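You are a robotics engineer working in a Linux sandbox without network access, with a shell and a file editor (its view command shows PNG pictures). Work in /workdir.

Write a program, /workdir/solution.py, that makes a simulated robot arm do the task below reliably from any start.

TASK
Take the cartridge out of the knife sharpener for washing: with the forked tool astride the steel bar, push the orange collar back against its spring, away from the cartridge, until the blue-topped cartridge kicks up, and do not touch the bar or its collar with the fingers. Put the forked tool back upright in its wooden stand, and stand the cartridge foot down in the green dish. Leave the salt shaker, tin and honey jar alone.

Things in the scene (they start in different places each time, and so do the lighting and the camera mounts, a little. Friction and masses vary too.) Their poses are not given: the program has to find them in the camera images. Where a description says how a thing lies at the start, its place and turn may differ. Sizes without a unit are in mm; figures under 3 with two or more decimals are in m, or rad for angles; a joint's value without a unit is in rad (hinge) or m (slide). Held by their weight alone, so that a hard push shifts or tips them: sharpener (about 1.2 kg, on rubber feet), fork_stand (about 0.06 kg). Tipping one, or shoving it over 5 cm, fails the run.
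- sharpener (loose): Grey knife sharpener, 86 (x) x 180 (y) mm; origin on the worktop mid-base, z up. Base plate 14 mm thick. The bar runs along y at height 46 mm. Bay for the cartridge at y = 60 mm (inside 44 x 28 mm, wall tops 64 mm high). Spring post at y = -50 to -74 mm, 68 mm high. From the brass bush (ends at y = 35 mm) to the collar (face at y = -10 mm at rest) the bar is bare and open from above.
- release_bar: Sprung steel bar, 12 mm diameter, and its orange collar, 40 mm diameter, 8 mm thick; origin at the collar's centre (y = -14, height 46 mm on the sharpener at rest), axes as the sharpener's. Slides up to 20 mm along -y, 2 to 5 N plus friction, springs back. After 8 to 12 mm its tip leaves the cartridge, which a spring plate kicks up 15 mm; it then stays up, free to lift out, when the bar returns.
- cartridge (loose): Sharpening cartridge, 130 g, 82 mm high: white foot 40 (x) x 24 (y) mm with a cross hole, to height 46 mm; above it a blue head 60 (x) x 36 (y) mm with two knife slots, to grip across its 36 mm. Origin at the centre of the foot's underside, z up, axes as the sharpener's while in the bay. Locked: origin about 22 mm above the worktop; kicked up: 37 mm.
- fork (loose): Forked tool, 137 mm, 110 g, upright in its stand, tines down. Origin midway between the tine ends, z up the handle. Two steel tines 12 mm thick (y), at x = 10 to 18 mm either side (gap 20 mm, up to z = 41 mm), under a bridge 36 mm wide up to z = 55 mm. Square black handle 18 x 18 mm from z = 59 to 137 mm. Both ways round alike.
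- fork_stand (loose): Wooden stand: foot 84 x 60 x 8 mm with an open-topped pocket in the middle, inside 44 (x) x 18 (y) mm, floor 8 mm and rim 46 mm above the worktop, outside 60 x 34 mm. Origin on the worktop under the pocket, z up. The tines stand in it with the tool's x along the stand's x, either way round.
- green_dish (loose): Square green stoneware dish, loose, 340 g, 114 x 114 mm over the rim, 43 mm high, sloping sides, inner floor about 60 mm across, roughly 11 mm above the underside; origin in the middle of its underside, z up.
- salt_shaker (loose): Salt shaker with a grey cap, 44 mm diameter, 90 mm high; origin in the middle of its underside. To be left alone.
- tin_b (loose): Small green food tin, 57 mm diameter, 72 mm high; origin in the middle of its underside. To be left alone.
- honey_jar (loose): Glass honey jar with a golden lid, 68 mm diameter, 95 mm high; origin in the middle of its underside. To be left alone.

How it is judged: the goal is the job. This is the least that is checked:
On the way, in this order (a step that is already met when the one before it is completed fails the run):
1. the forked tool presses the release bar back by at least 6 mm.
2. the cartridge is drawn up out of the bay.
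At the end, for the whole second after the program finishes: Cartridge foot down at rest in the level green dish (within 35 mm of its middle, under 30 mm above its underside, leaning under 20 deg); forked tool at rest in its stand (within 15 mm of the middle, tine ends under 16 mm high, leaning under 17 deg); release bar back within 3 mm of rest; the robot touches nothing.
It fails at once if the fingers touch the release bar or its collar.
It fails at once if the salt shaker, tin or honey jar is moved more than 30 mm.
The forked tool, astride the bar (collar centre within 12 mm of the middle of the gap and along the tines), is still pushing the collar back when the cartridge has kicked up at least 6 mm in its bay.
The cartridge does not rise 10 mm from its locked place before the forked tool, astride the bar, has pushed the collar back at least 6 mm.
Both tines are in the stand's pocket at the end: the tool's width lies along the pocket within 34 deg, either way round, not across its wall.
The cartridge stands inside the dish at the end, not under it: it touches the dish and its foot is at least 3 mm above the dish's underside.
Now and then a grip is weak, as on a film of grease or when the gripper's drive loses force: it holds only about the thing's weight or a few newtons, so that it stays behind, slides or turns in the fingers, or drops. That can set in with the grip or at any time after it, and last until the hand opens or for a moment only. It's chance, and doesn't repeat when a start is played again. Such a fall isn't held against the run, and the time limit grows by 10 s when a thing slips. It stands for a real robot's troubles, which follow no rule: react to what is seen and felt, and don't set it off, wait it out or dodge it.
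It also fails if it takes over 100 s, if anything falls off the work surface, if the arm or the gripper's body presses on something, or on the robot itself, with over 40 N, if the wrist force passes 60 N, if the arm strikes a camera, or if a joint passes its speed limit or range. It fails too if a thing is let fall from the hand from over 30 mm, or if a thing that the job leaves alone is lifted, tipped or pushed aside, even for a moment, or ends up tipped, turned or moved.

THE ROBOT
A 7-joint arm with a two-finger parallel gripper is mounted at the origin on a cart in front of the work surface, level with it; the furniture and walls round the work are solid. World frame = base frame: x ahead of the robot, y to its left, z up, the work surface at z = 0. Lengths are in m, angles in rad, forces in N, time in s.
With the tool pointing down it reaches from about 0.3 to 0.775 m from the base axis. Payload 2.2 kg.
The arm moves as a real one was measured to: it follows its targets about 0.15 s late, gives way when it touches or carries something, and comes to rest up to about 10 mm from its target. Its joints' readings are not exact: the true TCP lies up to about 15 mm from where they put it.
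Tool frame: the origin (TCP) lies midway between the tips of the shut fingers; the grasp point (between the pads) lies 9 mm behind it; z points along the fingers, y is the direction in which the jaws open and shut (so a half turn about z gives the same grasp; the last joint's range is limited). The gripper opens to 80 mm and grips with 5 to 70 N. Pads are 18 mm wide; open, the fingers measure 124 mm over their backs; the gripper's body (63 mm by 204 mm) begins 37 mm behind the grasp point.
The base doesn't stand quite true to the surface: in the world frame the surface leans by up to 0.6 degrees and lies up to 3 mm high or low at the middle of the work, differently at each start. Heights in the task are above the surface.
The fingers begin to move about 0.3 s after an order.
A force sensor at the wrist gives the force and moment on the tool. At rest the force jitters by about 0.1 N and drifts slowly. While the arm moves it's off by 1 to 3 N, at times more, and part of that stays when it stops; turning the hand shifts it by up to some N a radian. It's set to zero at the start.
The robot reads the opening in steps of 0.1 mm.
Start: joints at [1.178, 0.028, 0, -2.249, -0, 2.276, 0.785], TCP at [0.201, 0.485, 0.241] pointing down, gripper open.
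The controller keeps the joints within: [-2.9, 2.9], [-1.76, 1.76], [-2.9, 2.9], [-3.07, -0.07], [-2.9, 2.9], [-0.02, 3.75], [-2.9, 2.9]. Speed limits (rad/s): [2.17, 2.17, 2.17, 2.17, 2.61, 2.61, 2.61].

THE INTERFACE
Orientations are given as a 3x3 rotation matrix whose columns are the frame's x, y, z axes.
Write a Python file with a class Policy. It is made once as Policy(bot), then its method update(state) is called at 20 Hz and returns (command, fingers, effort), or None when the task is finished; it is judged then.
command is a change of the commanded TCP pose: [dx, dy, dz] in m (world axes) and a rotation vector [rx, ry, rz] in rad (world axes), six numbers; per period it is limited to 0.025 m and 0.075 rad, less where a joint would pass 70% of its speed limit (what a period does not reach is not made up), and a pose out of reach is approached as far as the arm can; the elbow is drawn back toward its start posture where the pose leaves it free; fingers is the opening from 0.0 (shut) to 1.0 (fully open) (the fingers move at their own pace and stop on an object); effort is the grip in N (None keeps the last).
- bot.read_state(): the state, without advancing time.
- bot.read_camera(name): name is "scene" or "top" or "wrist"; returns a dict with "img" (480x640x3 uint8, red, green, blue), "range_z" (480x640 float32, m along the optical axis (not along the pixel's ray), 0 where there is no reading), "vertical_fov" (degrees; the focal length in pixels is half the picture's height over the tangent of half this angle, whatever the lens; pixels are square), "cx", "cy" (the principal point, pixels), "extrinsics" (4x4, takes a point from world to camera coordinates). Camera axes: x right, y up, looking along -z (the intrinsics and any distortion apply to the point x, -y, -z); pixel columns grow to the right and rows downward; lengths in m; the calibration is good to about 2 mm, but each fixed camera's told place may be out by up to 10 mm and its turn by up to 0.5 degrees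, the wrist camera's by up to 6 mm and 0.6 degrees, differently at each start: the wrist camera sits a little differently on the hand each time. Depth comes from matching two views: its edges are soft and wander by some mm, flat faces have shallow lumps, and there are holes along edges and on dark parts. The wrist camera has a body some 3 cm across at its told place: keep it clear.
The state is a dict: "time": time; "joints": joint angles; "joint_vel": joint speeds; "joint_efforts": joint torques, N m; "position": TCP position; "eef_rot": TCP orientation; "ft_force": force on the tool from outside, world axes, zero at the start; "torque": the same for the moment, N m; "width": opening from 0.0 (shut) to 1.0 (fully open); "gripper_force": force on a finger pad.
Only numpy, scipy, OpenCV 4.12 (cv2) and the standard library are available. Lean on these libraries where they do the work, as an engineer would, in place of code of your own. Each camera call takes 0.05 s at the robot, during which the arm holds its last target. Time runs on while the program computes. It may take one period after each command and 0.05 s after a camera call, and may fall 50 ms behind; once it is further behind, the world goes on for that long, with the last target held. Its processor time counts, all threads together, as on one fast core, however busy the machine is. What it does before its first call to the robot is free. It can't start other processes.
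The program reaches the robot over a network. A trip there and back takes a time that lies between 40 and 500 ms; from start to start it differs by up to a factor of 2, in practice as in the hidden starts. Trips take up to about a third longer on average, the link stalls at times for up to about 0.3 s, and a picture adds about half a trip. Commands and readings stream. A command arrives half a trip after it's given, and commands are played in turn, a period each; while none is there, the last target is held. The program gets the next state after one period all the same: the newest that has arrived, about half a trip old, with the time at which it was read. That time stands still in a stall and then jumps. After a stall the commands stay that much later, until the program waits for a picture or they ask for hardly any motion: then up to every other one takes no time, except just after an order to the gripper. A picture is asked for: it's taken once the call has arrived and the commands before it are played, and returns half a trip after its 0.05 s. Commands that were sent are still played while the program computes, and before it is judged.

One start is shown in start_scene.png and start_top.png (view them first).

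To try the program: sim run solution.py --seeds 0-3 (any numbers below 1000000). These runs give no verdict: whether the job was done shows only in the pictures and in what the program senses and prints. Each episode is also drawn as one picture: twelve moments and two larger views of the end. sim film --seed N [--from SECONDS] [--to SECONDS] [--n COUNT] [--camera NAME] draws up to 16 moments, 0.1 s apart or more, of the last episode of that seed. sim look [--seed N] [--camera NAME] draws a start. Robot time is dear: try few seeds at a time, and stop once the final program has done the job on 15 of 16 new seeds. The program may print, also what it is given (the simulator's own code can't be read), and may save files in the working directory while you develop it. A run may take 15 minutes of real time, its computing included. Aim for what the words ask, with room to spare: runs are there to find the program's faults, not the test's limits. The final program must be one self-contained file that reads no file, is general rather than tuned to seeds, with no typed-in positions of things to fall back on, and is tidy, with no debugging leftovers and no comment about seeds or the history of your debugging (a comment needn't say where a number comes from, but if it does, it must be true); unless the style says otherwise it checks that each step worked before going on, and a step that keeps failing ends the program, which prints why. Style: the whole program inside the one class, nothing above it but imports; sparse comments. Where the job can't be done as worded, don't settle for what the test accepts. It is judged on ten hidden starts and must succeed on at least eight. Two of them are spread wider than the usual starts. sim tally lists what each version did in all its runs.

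View /workdir/start_scene.png

View /workdir/start_top.png

```bash
cd /workdir; ls -la; sim --help; nproc; python3 -c "import numpy,scipy,cv2;print(numpy.__version__,scipy.__version__,cv2.__version__)"; python3 -c "import matplotlib"
```

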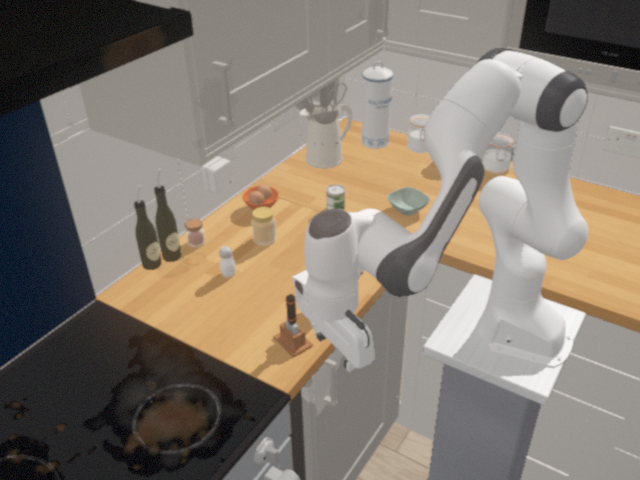

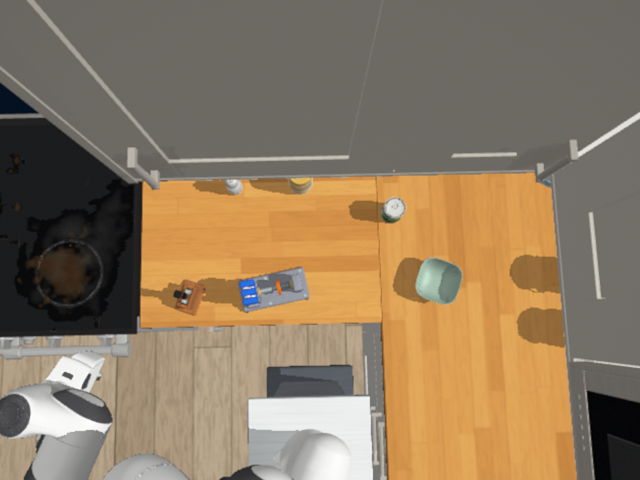

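```text
total 760
drwxr-xr-x  3 agent agent   4096 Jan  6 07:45 .
drwxr-xr-x 23 root  root    4096 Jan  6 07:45 ..
drwxr-xr-x  2 agent agent   4096 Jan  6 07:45 pics
-rw-r--r--  1 agent agent 460016 Jan  1  1970 start_scene.png
-rw-r--r--  1 agent agent 302662 Jan  1  1970 start_top.png
usage: sim [-h] {run,look,film,tally} ...

positional arguments:
  {run,look,film,tally}

options:
  -h, --help            show this help message and exit
4
2.3.5 1.16.1 4.12.0
Traceback (most recent call last):
  File "<string>", line 1, in <module>
    import matplotlib
ModuleNotFoundError: No module named 'matplotlib'
```

```bash
cd /workdir; for c in run look film tally; do sim $c --help; done; ls pics; sim tally
```

```text
usage: sim run [-h] [--seeds SEEDS] [--film] program

positional arguments:
  program

options:
  -h, --help     show this help message and exit
  --seeds SEEDS
  --film
usage: sim look [-h] [--seed SEED] [--camera CAMERA]

options:
  -h, --help       show this help message and exit
  --seed SEED
  --camera CAMERA
usage: sim film [-h] [--seed SEED] [--from START] [--to STOP] [--n N]
                [--camera CAMERA]

options:
  -h, --help       show this help message and exit
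  --seed SEED
  --from START
  --to STOP
  --n N
  --camera CAMERA
usage: sim tally [-h] [program]

positional arguments:
  program

options:
  -h, --help  show this help message and exit
no runs yet
```

```bash
cd /workdir; for s in 1 2 3 4 5 6; do sim look --seed $s --camera top; done; sim look --seed 1 --camera wrist;sim look --seed 1 --camera scene; ls pics
cat > cap.py <<'E'
import numpy as np, pickle, time
class Policy:
    def __init__(s,bot):
        s.bot=bot; s.n=0
    def update(s,st):
        if s.n==0:
            d={c:s.bot.read_camera(c) for c in ('top','scene','wrist')}
            d['st']=st
            import os,glob
            k=len(glob.glob('data/start*'))
            pickle.dump(d,open('data/start_%d_%d.pkl'%(k,int(abs(d['top']['extrinsics'].sum())*1e5)),'wb'))
            print(st)
            for c in ('top','scene','wrist'):
                print(c,{k:v for k,v in d[c].items() if k not in('img','range_z')})
        s.n+=1
        return None
E
mkdir -p data; sim run cap.py --seeds 0
```

```text
picture: /workdir/pics/look_1.png
picture: /workdir/pics/look_2.png
picture: /workdir/pics/look_3.png
picture: /workdir/pics/look_4.png
picture: /workdir/pics/look_5.png
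picture: /workdir/pics/look_6.png
picture: /workdir/pics/look_7.png
picture: /workdir/pics/look_8.png
look_1.png
look_2.png
look_3.png
look_4.png
look_5.png
look_6.png
look_7.png
look_8.png
seed 0: ran (1.88 s)
  peaks (forces smoothed over 0.04 s; joint_speed as a share of its limit): {'wrist_N': 0.04, 'joint_speed': 0.0}
  printed:
    {'time': 0.0, 'joints': array([ 1.17789862e+00,  2.75050955e-02,  1.02938340e-04, -2.25022525e+00,
           -1.38064862e-07,  2.27618771e+00,  7.85402970e-01]), 'joint_vel': array([-6.21209683e-04, -1.82457247e-05, -8.48205495e-04,  5.70910741e-05,
            2.46870826e-04,  1.09821044e-03,  1.93127358e-05]), 'joint_efforts': array([-9.16884758e-02, -2.95541307e+01, -2.59627391e-02,  2.10888116e+01,
            4.68982754e-01,  2.34314146e+00,  2.00121070e-02]), 'position': array([0.20071856, 0.48444695, 0.24059539]), 'eef_rot': array([[ 3.82776838e-01,  9.23840647e-01, -5.92995598e-04],
           [ 9.23839549e-01, -3.82777298e-01, -1.42410913e-03],
           [-1.54263516e-03, -2.71679376e-06, -9.99998810e-01]]), 'ft_force': array([0., 0., 0.]), 'torque': array([-0.00278157, -0.00179922, -0.00418392]), 'gripper_force': 0.0, 'width': 1.000695652173913}
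    top {'vertical_fov': 48.71274336094009, 'cx': 312.0966137936188, 'cy': 253.08372798589318, 'extrinsics': array([[-1.99922583e-04, -9.99992183e-01, -3.94880445e-03,
            -1.96519060e-03],
           [ 9.91790192e-01, -7.03235555e-04,  1.27873843e-01,
            -5.36192937e-01],
           [-1.27875621e-01, -3.89082066e-03,  9.91782581e-01,
            -1.36330403e+00],
           [ 0.00000000e+00,  0.00000000e+00,  0.00000000e+00,
             1.00000000e+00]])}
    scene {'vertical_fov': 40.2620677416622, 'cx': 334.1451647913306, 'cy': 240.57964268220064, 'extrinsics': array([[-0.85838033, -0.51248324, -0.02332672,  0.40512921],
           [ 0.28475446, -0.51378378,  0.80928433, -0.19907938],
           [-0.42672955,  0.68803136,  0.58695378, -1.59132415],
           [ 0.        ,  0.        ,  0.        ,  1.        ]])}
    wrist {'vertical_fov': 71.65817626272964, 'cx': 310.3324647988303, 'cy': 235.94649033845775, 'extrinsics': array([[ 0.9239629 , -0.38248069, -0.00103971,  0.01260239],
           [ 0.35298025,  0.85373892, -0.38279864, -0.43488495],
           [ 0.14730073,  0.35332474,  0.92383122, -0.54044971],
           [ 0.        ,  0.        ,  0.        ,  1.        ]])}
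1 run
```

```bash
cd /workdir; python3 -c "
import cv2,numpy as np
I=[cv2.imread('pics/look_%d.png'%i) for i in range(1,9)]
print([i.shape for i in I])
cv2.imwrite('m.png',np.vstack([np.hstack(I[:3]),np.hstack(I[3:6]),np.hstack(I[6:8]+[I[7]*0])]))"; ls data pics
```

View /workdir/m.png

```text
[(480, 640, 3), (480, 640, 3), (480, 640, 3), (480, 640, 3), (480, 640, 3), (480, 640, 3), (480, 640, 3), (480, 640, 3)]
data:
start_0_7337.pkl

pics:
look_1.png
look_2.png
look_3.png
look_4.png
look_5.png
look_6.png
look_7.png
look_8.png
```

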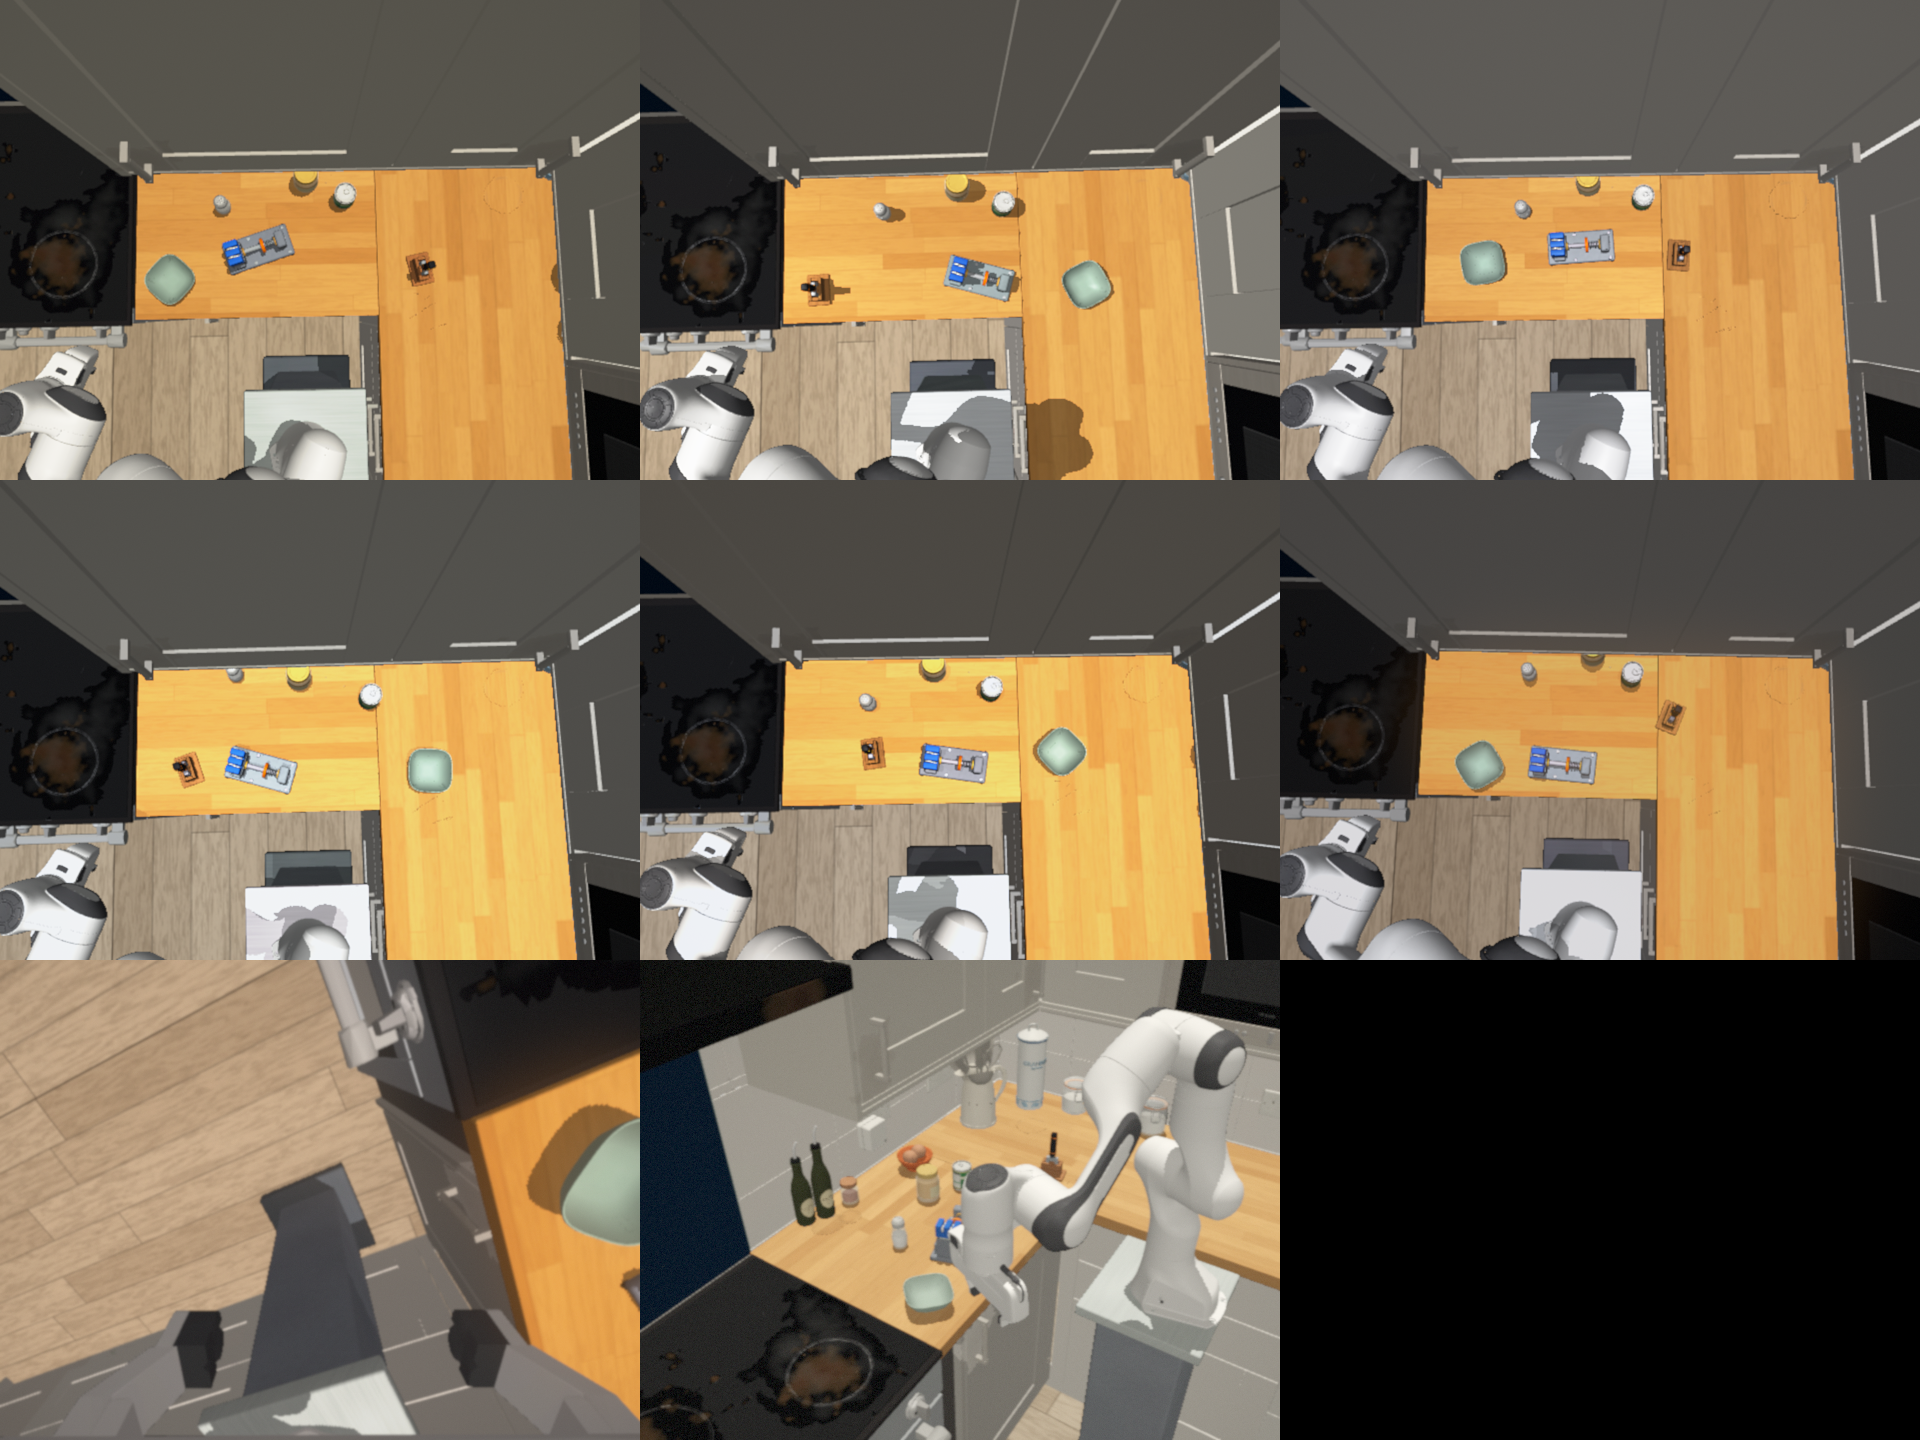

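```bash
cd /workdir; cat > util.py <<'E'
import numpy as np, cv2, pickle
np.set_printoptions(precision=4,suppress=True,linewidth=150)
def cloud(c):
    z=c['range_z'].astype(float); f=240/np.tan(np.radians(c['vertical_fov'])/2)
    v,u=np.mgrid[:480,:640]
    P=np.stack([(u-c['cx'])/f*z,-(v-c['cy'])/f*z,-z],-1)
    T=np.linalg.inv(c['extrinsics'])
    W=P@T[:3,:3].T+T[:3,3]; W[z<=0]=np.nan
    return W
def hm(z,a,b):
    i=cv2.applyColorMap((np.clip((np.nan_to_num(z)-a)/(b-a),0,1)*255).astype('u1'),cv2.COLORMAP_TURBO); i[np.isnan(z)]=0; return i
E
python3 -c "
from util import *
import glob
d=pickle.load(open(glob.glob('data/start*')[0],'rb'))
o=[]
for k in ('top','scene','wrist'):
    W=cloud(d[k]); print(k,np.linalg.inv(d[k]['extrinsics'])[:3,3])
    o.append(np.vstack([d[k]['img'][...,::-1],hm(W[...,2],-.02,.15) if k!='wrist' else hm(np.where(d[k]['range_z']>0,d[k]['range_z'],np.nan),0,.5)]))
cv2.imwrite('m.png',np.hstack(o))
W=cloud(d['top'])
cv2.imwrite('m2.png',cv2.resize(np.vstack([d['top']['img'][170:330,130:500,::-1],hm(W[170:330,130:500,2],-.02,.12)]),None,fx=4,fy=4,interpolation=0))
for p in [(165,200),(160,250),(150,300),(100,300),(20,300),(170,300),(300,600),(350,565),(160,570)]: print(p,W[p])
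W=cloud(d['scene'])
for p in [(140,230),(150,200),(100,300),(50,370),(60,100),(25,185),(100,20)]: print(p,W[p])
st=d['st'];T=np.eye(4);T[:3,:3]=st['eef_rot'];T[:3,3]=st['position']
print(np.linalg.inv(T)@np.linalg.inv(d['wrist']['extrinsics']))
"
```

View /workdir/m.png

View /workdir/m2.png

```text
top [ 0.3575 -0.0076  1.4207]
scene [-0.2746  1.2002  1.1046]
wrist [0.2215 0.5671 0.3328]
(165, 200) [0.622  0.1869 0.5442]
(160, 250) [0.6245 0.0992 0.564 ]
(150, 300) [0.6256 0.0146 0.6125]
(100, 300) [0.6274 0.0096 0.7986]
(20, 300) [0.6264 0.0049 0.9745]
(170, 300) [nan nan nan]
(300, 600) [ 0.3926 -0.4809  0.5382]
(350, 565) [ 0.2829 -0.6668  0.0035]
(160, 570) [ 0.6162 -0.4214  0.5882]
(140, 230) [0.6117 0.1994 0.4345]
(150, 200) [0.6056 0.3034 0.4599]
(100, 300) [nan nan nan]
(50, 370) [ 0.6046 -0.4449  0.4344]
(60, 100) [0.4533 0.6209 0.7861]
(25, 185) [0.5783 0.3182 0.7292]
(100, 20) [nan nan nan]
[[ 0.0003  0.9244  0.3814  0.0841]
 [ 1.     -0.0007  0.0008 -0.0124]
 [ 0.001   0.3814 -0.9244 -0.0924]
 [ 0.      0.      0.      1.    ]]
```

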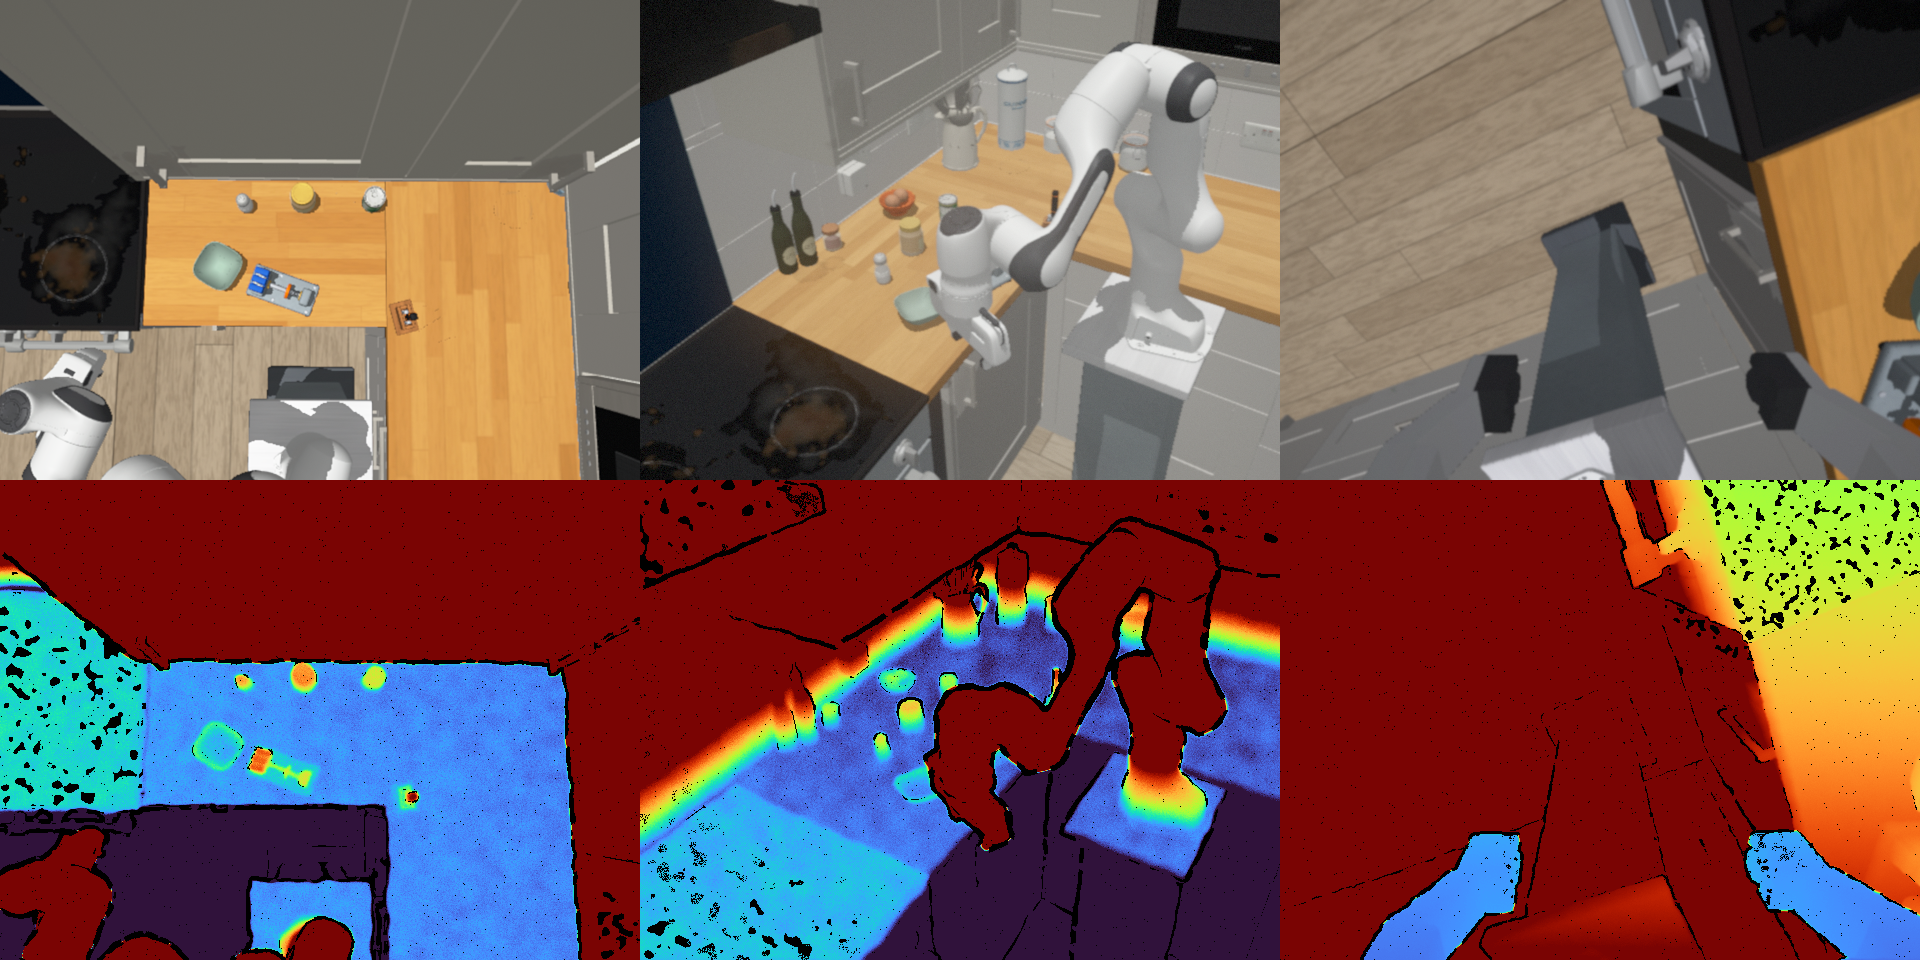

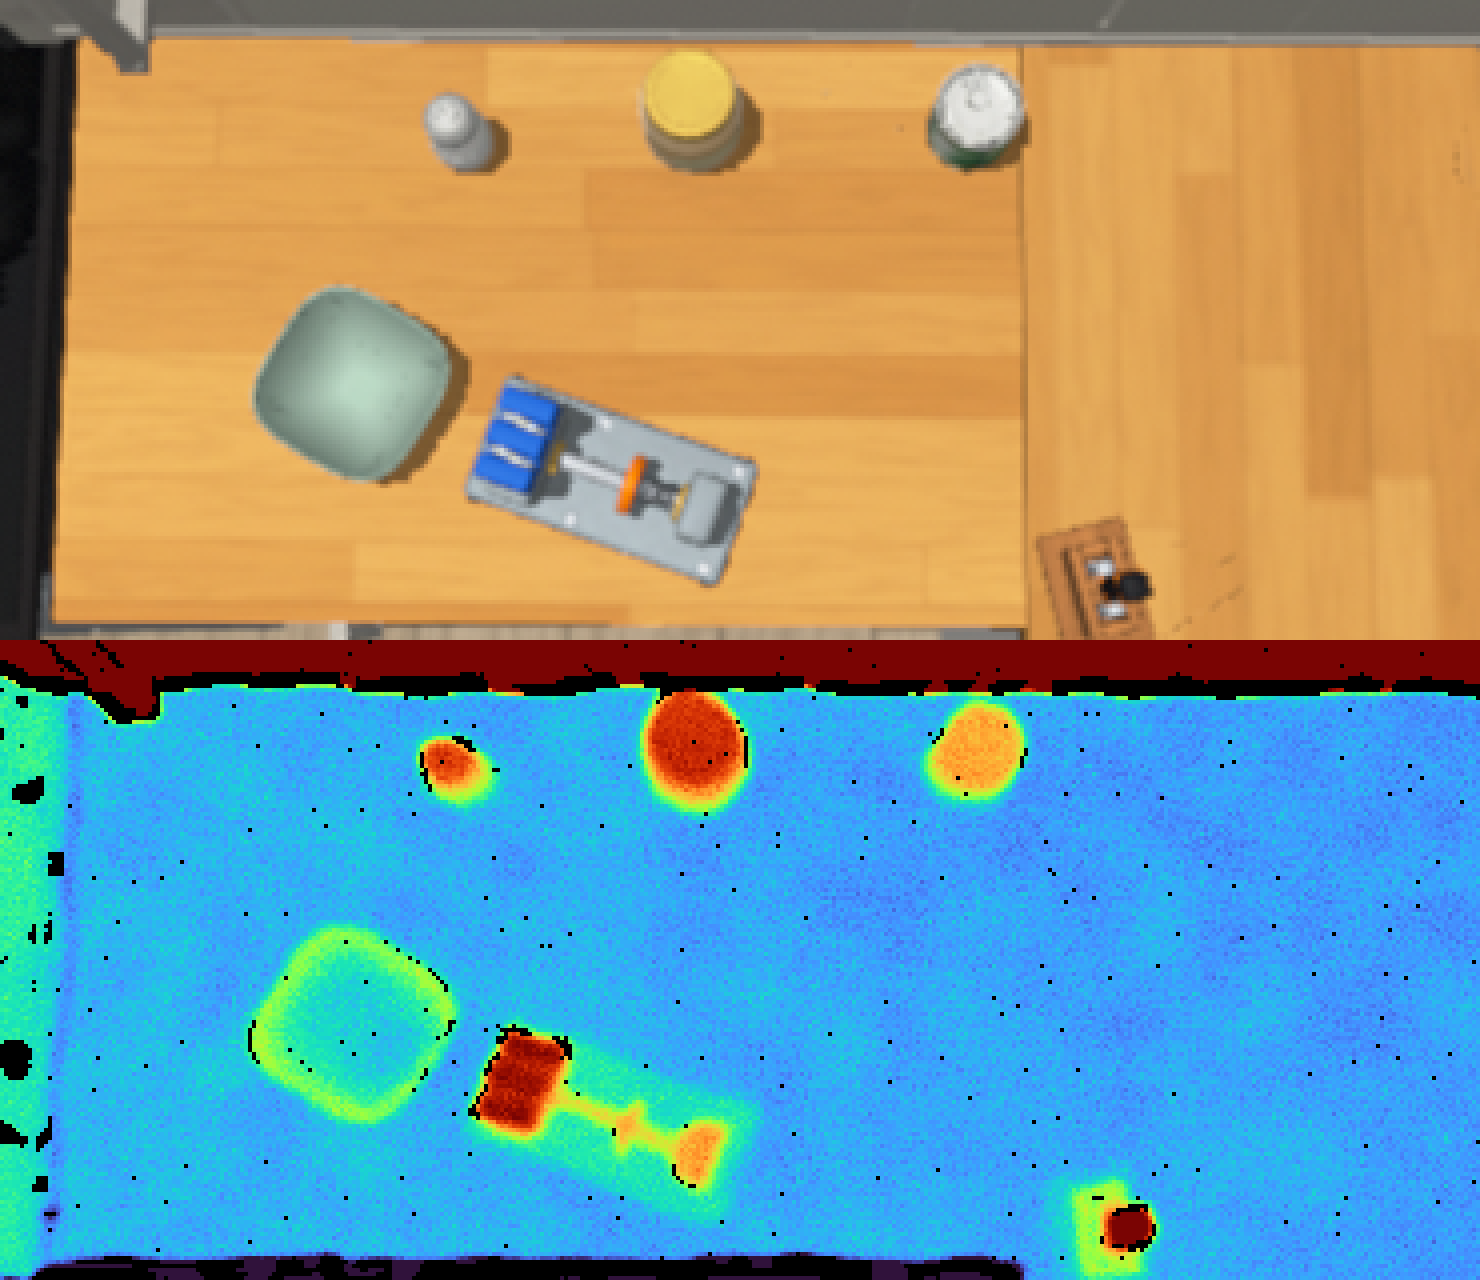

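```bash
cd /workdir; cat > ex1.py <<'E'
import numpy as np, cv2, pickle, glob
from scipy.spatial.transform import Rotation as Rot
def cloud(c):
    z=c['range_z']; f=240/np.tan(np.radians(c['vertical_fov'])/2)
    v,u=np.mgrid[:480,:640]
    P=np.stack([(u-c['cx'])/f*z,-(v-c['cy'])/f*z,-z],-1)
    T=np.linalg.inv(c['extrinsics'])
    W=P@T[:3,:3].T+T[:3,3]; W[z<=0]=np.nan
    return W
def down(a): return np.array([[np.cos(a),np.sin(a),0],[np.sin(a),-np.cos(a),0],[0,0,-1]])
def big(m):
    n,l,s,_=cv2.connectedComponentsWithStats(m.astype('u1')); return l==1+np.argmax(s[1:,4])
class Policy:
    def __init__(s,bot):
        s.bot=bot; s.g=s.run(); s.log=[]; s.pics=[]; s.f=1.;s.e=40
    def update(s,st):
        s.st=st
        c=next(s.g,None)
        if c is None:
            pickle.dump((s.log,s.pics),open('data/ex1_%d.pkl'%len(glob.glob('data/ex1*')),'wb')); return None
        s.log.append((st,s.p.copy(),s.R.copy()))
        return c,s.f,s.e
    def pic(s,n,tag):
        c=s.bot.read_camera(n); s.pics.append((tag,c,s.bot.read_state())); return c
    def wait(s,n):
        for i in range(n): yield np.zeros(6)
    def move(s,p,R,T):
        p0=s.p.copy();R0=s.R.copy(); w=Rot.from_matrix(R@R0.T).as_rotvec(); n=int(T*20);a0=0
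        for i in range(1,n+1):
            t=i/n;a=t*t*(3-2*t)
            s.p=p0+(p-p0)*a; s.R=Rot.from_rotvec(w*a).as_matrix()@R0
            yield np.r_[(p-p0),w]*(a-a0); a0=a
    def run(s):
        s.p=s.st['position'].copy(); s.R=s.st['eef_rot'].copy()
        c=s.pic('top','top'); s.pic('wrist','start'); W=cloud(c); h=cv2.cvtColor(c['img'],cv2.COLOR_RGB2HSV)
        ok=(W[...,0]>.25)&(W[...,0]<.62)&(abs(W[...,1])<.42)&(W[...,2]<.2)&(W[...,2]>-.03)
        z0=np.median(W[ok][:,2]); z=W[...,2]-z0
        b=np.median(W[big(ok&(h[...,0]>100)&(h[...,0]<125)&(h[...,1]>130)&(z>.05))],0)
        f=np.median(W[big(ok&(z>.118))],0)
        d=np.median(W[big(ok&(h[...,0]>40)&(h[...,0]<90)&(h[...,1]>20)&(z<.06))],0)
        print(z0,b,f,d)
        yield from s.move(np.r_[f[:2],.25],down(0),3); yield from s.wait(25); s.pic('wrist','fork_hi')
        yield from s.move(np.r_[f[:2],.185],down(0),1); yield from s.wait(25); s.pic('wrist','fork')
        for dd in ([.002,0,0],[.002,0,0],[.002,0,0],[-.002,0,0],[-.002,0,0],[-.002,0,0],[0,.002,0],[0,.002,0],[0,.002,0],[0,0,.002],[0,0,.002],[0,0,.002]):
            yield from s.move(s.p+dd,down(0),.1); yield from s.wait(12)
        s.pic('wrist','fork2')
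        yield from s.move(np.r_[b[:2]-[0,.05],.2],down(0),2); yield from s.wait(25); s.pic('wrist','sharp')
        s.f=.225
        yield from s.move(np.r_[b[:2],.15],down(0),1); yield from s.wait(25); s.pic('wrist','cart')
        s.f=1
        yield from s.move(np.r_[d[:2],.18],down(0),2); yield from s.wait(25); s.pic('wrist','dish')
E
sim run ex1.py --seeds 1-2
python3 -c "
from util import *
for k in (0,1):
    log,pics=pickle.load(open('data/ex1_%d.pkl'%k,'rb'))
    o=[]
    for t,c,st in pics[1:]:
        T=np.eye(4);T[:3,:3]=st['eef_rot'];T[:3,3]=st['position']
        print(t,st['time'],(np.linalg.inv(T)@np.linalg.inv(c['extrinsics']))[:3].ravel(),c['vertical_fov'],c['cx'],c['cy'])
        if t in('fork','sharp','cart'): o.append(np.vstack([c['img'][...,::-1],hm(cloud(c)[...,2],-.01,.16)]))
    cv2.imwrite('m%d.png'%k,np.hstack(o))
"
```

View /workdir/m0.png

View /workdir/m1.png

```text
seed 1: ran (26.33 s, 0.16 s of it while the program computed)
  peaks (forces smoothed over 0.04 s; joint_speed as a share of its limit): {'wrist_N': 0.93, 'joint_speed': 0.37}
  printed:
    -0.004554260025061763 [0.49687807 0.18283849 0.0957424 ] [ 0.45577432 -0.29931551  0.12884465] [0.43785936 0.36388958 0.01623768]
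seed 2: ran (26.52 s, 0.06 s of it while the program computed)
  peaks (forces smoothed over 0.04 s; joint_speed as a share of its limit): {'wrist_N': 1.09, 'joint_speed': 0.25}
  printed:
    0.005153119598441114 [ 0.48178788 -0.03268568  0.10451246] [0.43285278 0.34426664 0.13870681] [ 0.42999609 -0.36862937  0.01641182]
seed 1 drawn, picture: /workdir/pics/film_3_1.png
seed 2 drawn, picture: /workdir/pics/film_3_2.png
2 run
start 0.2583 [ 0.0003  0.9244  0.3814  0.0841  1.     -0.0007  0.0008 -0.0124  0.001   0.3814 -0.9244 -0.0924] 71.65817626272964 310.3324647988303 235.94649033845775
fork_hi 4.7583 [ 0.0003  0.9243  0.3817  0.084   1.     -0.0004  0.0002 -0.0125  0.0003  0.3817 -0.9243 -0.0924] 71.65817626272964 310.3324647988303 235.94649033845775
fork 7.1667 [ 0.0004  0.9242  0.3818  0.0841  1.     -0.0005  0.0002 -0.0125  0.0003  0.3818 -0.9242 -0.0924] 71.65817626272964 310.3324647988303 235.94649033845775
fork2 15.7167 [ 0.0003  0.9244  0.3814  0.0841  1.     -0.0007  0.0008 -0.0124  0.001   0.3814 -0.9244 -0.0924] 71.65817626272964 310.3324647988303 235.94649033845775
sharp 19.1167 [ 0.0003  0.9244  0.3814  0.0841  1.     -0.0008  0.0011 -0.0125  0.0013  0.3814 -0.9244 -0.0924] 71.65817626272964 310.3324647988303 235.94649033845775
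cart 21.525 [ 0.0002  0.9243  0.3815  0.0841  1.     -0.0008  0.0014 -0.0124  0.0016  0.3815 -0.9243 -0.0924] 71.65817626272964 310.3324647988303 235.94649033845775
dish 24.9333 [ 0.0003  0.9243  0.3817  0.0841  1.     -0.0008  0.0013 -0.0124  0.0015  0.3817 -0.9243 -0.0923] 71.65817626272964 310.3324647988303 235.94649033845775
start 0.2917 [ 0.0003  0.9244  0.3814  0.0841  1.     -0.0007  0.0008 -0.0124  0.001   0.3814 -0.9244 -0.0924] 71.65817626272964 310.3324647988303 235.94649033845775
fork_hi 4.7667 [ 0.0004  0.9245  0.3812  0.0841  1.     -0.0007  0.0006 -0.0124  0.0008  0.3812 -0.9245 -0.0924] 71.65817626272964 310.3324647988303 235.94649033845775
fork 7.1917 [ 0.0005  0.9245  0.3812  0.0841  1.     -0.0007  0.0006 -0.0125  0.0008  0.3812 -0.9245 -0.0924] 71.65817626272964 310.3324647988303 235.94649033845775
fork2 15.7583 [ 0.0003  0.9244  0.3814  0.0841  1.     -0.0007  0.0008 -0.0124  0.001   0.3814 -0.9244 -0.0924] 71.65817626272964 310.3324647988303 235.94649033845775
sharp 19.325 [ 0.0004  0.9244  0.3814  0.0841  1.     -0.0008  0.0008 -0.0125  0.0011  0.3814 -0.9244 -0.0924] 71.65817626272964 310.3324647988303 235.94649033845775
cart 21.7333 [ 0.0004  0.9244  0.3814  0.0841  1.     -0.0007  0.0006 -0.0125  0.0009  0.3814 -0.9244 -0.0924] 71.65817626272964 310.3324647988303 235.94649033845775
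dish 25.175 [ 0.0004  0.9242  0.3819  0.0841  1.     -0.0005  0.0001 -0.0125  0.0003  0.3819 -0.9242 -0.0923] 71.65817626272964 310.3324647988303 235.94649033845775
```

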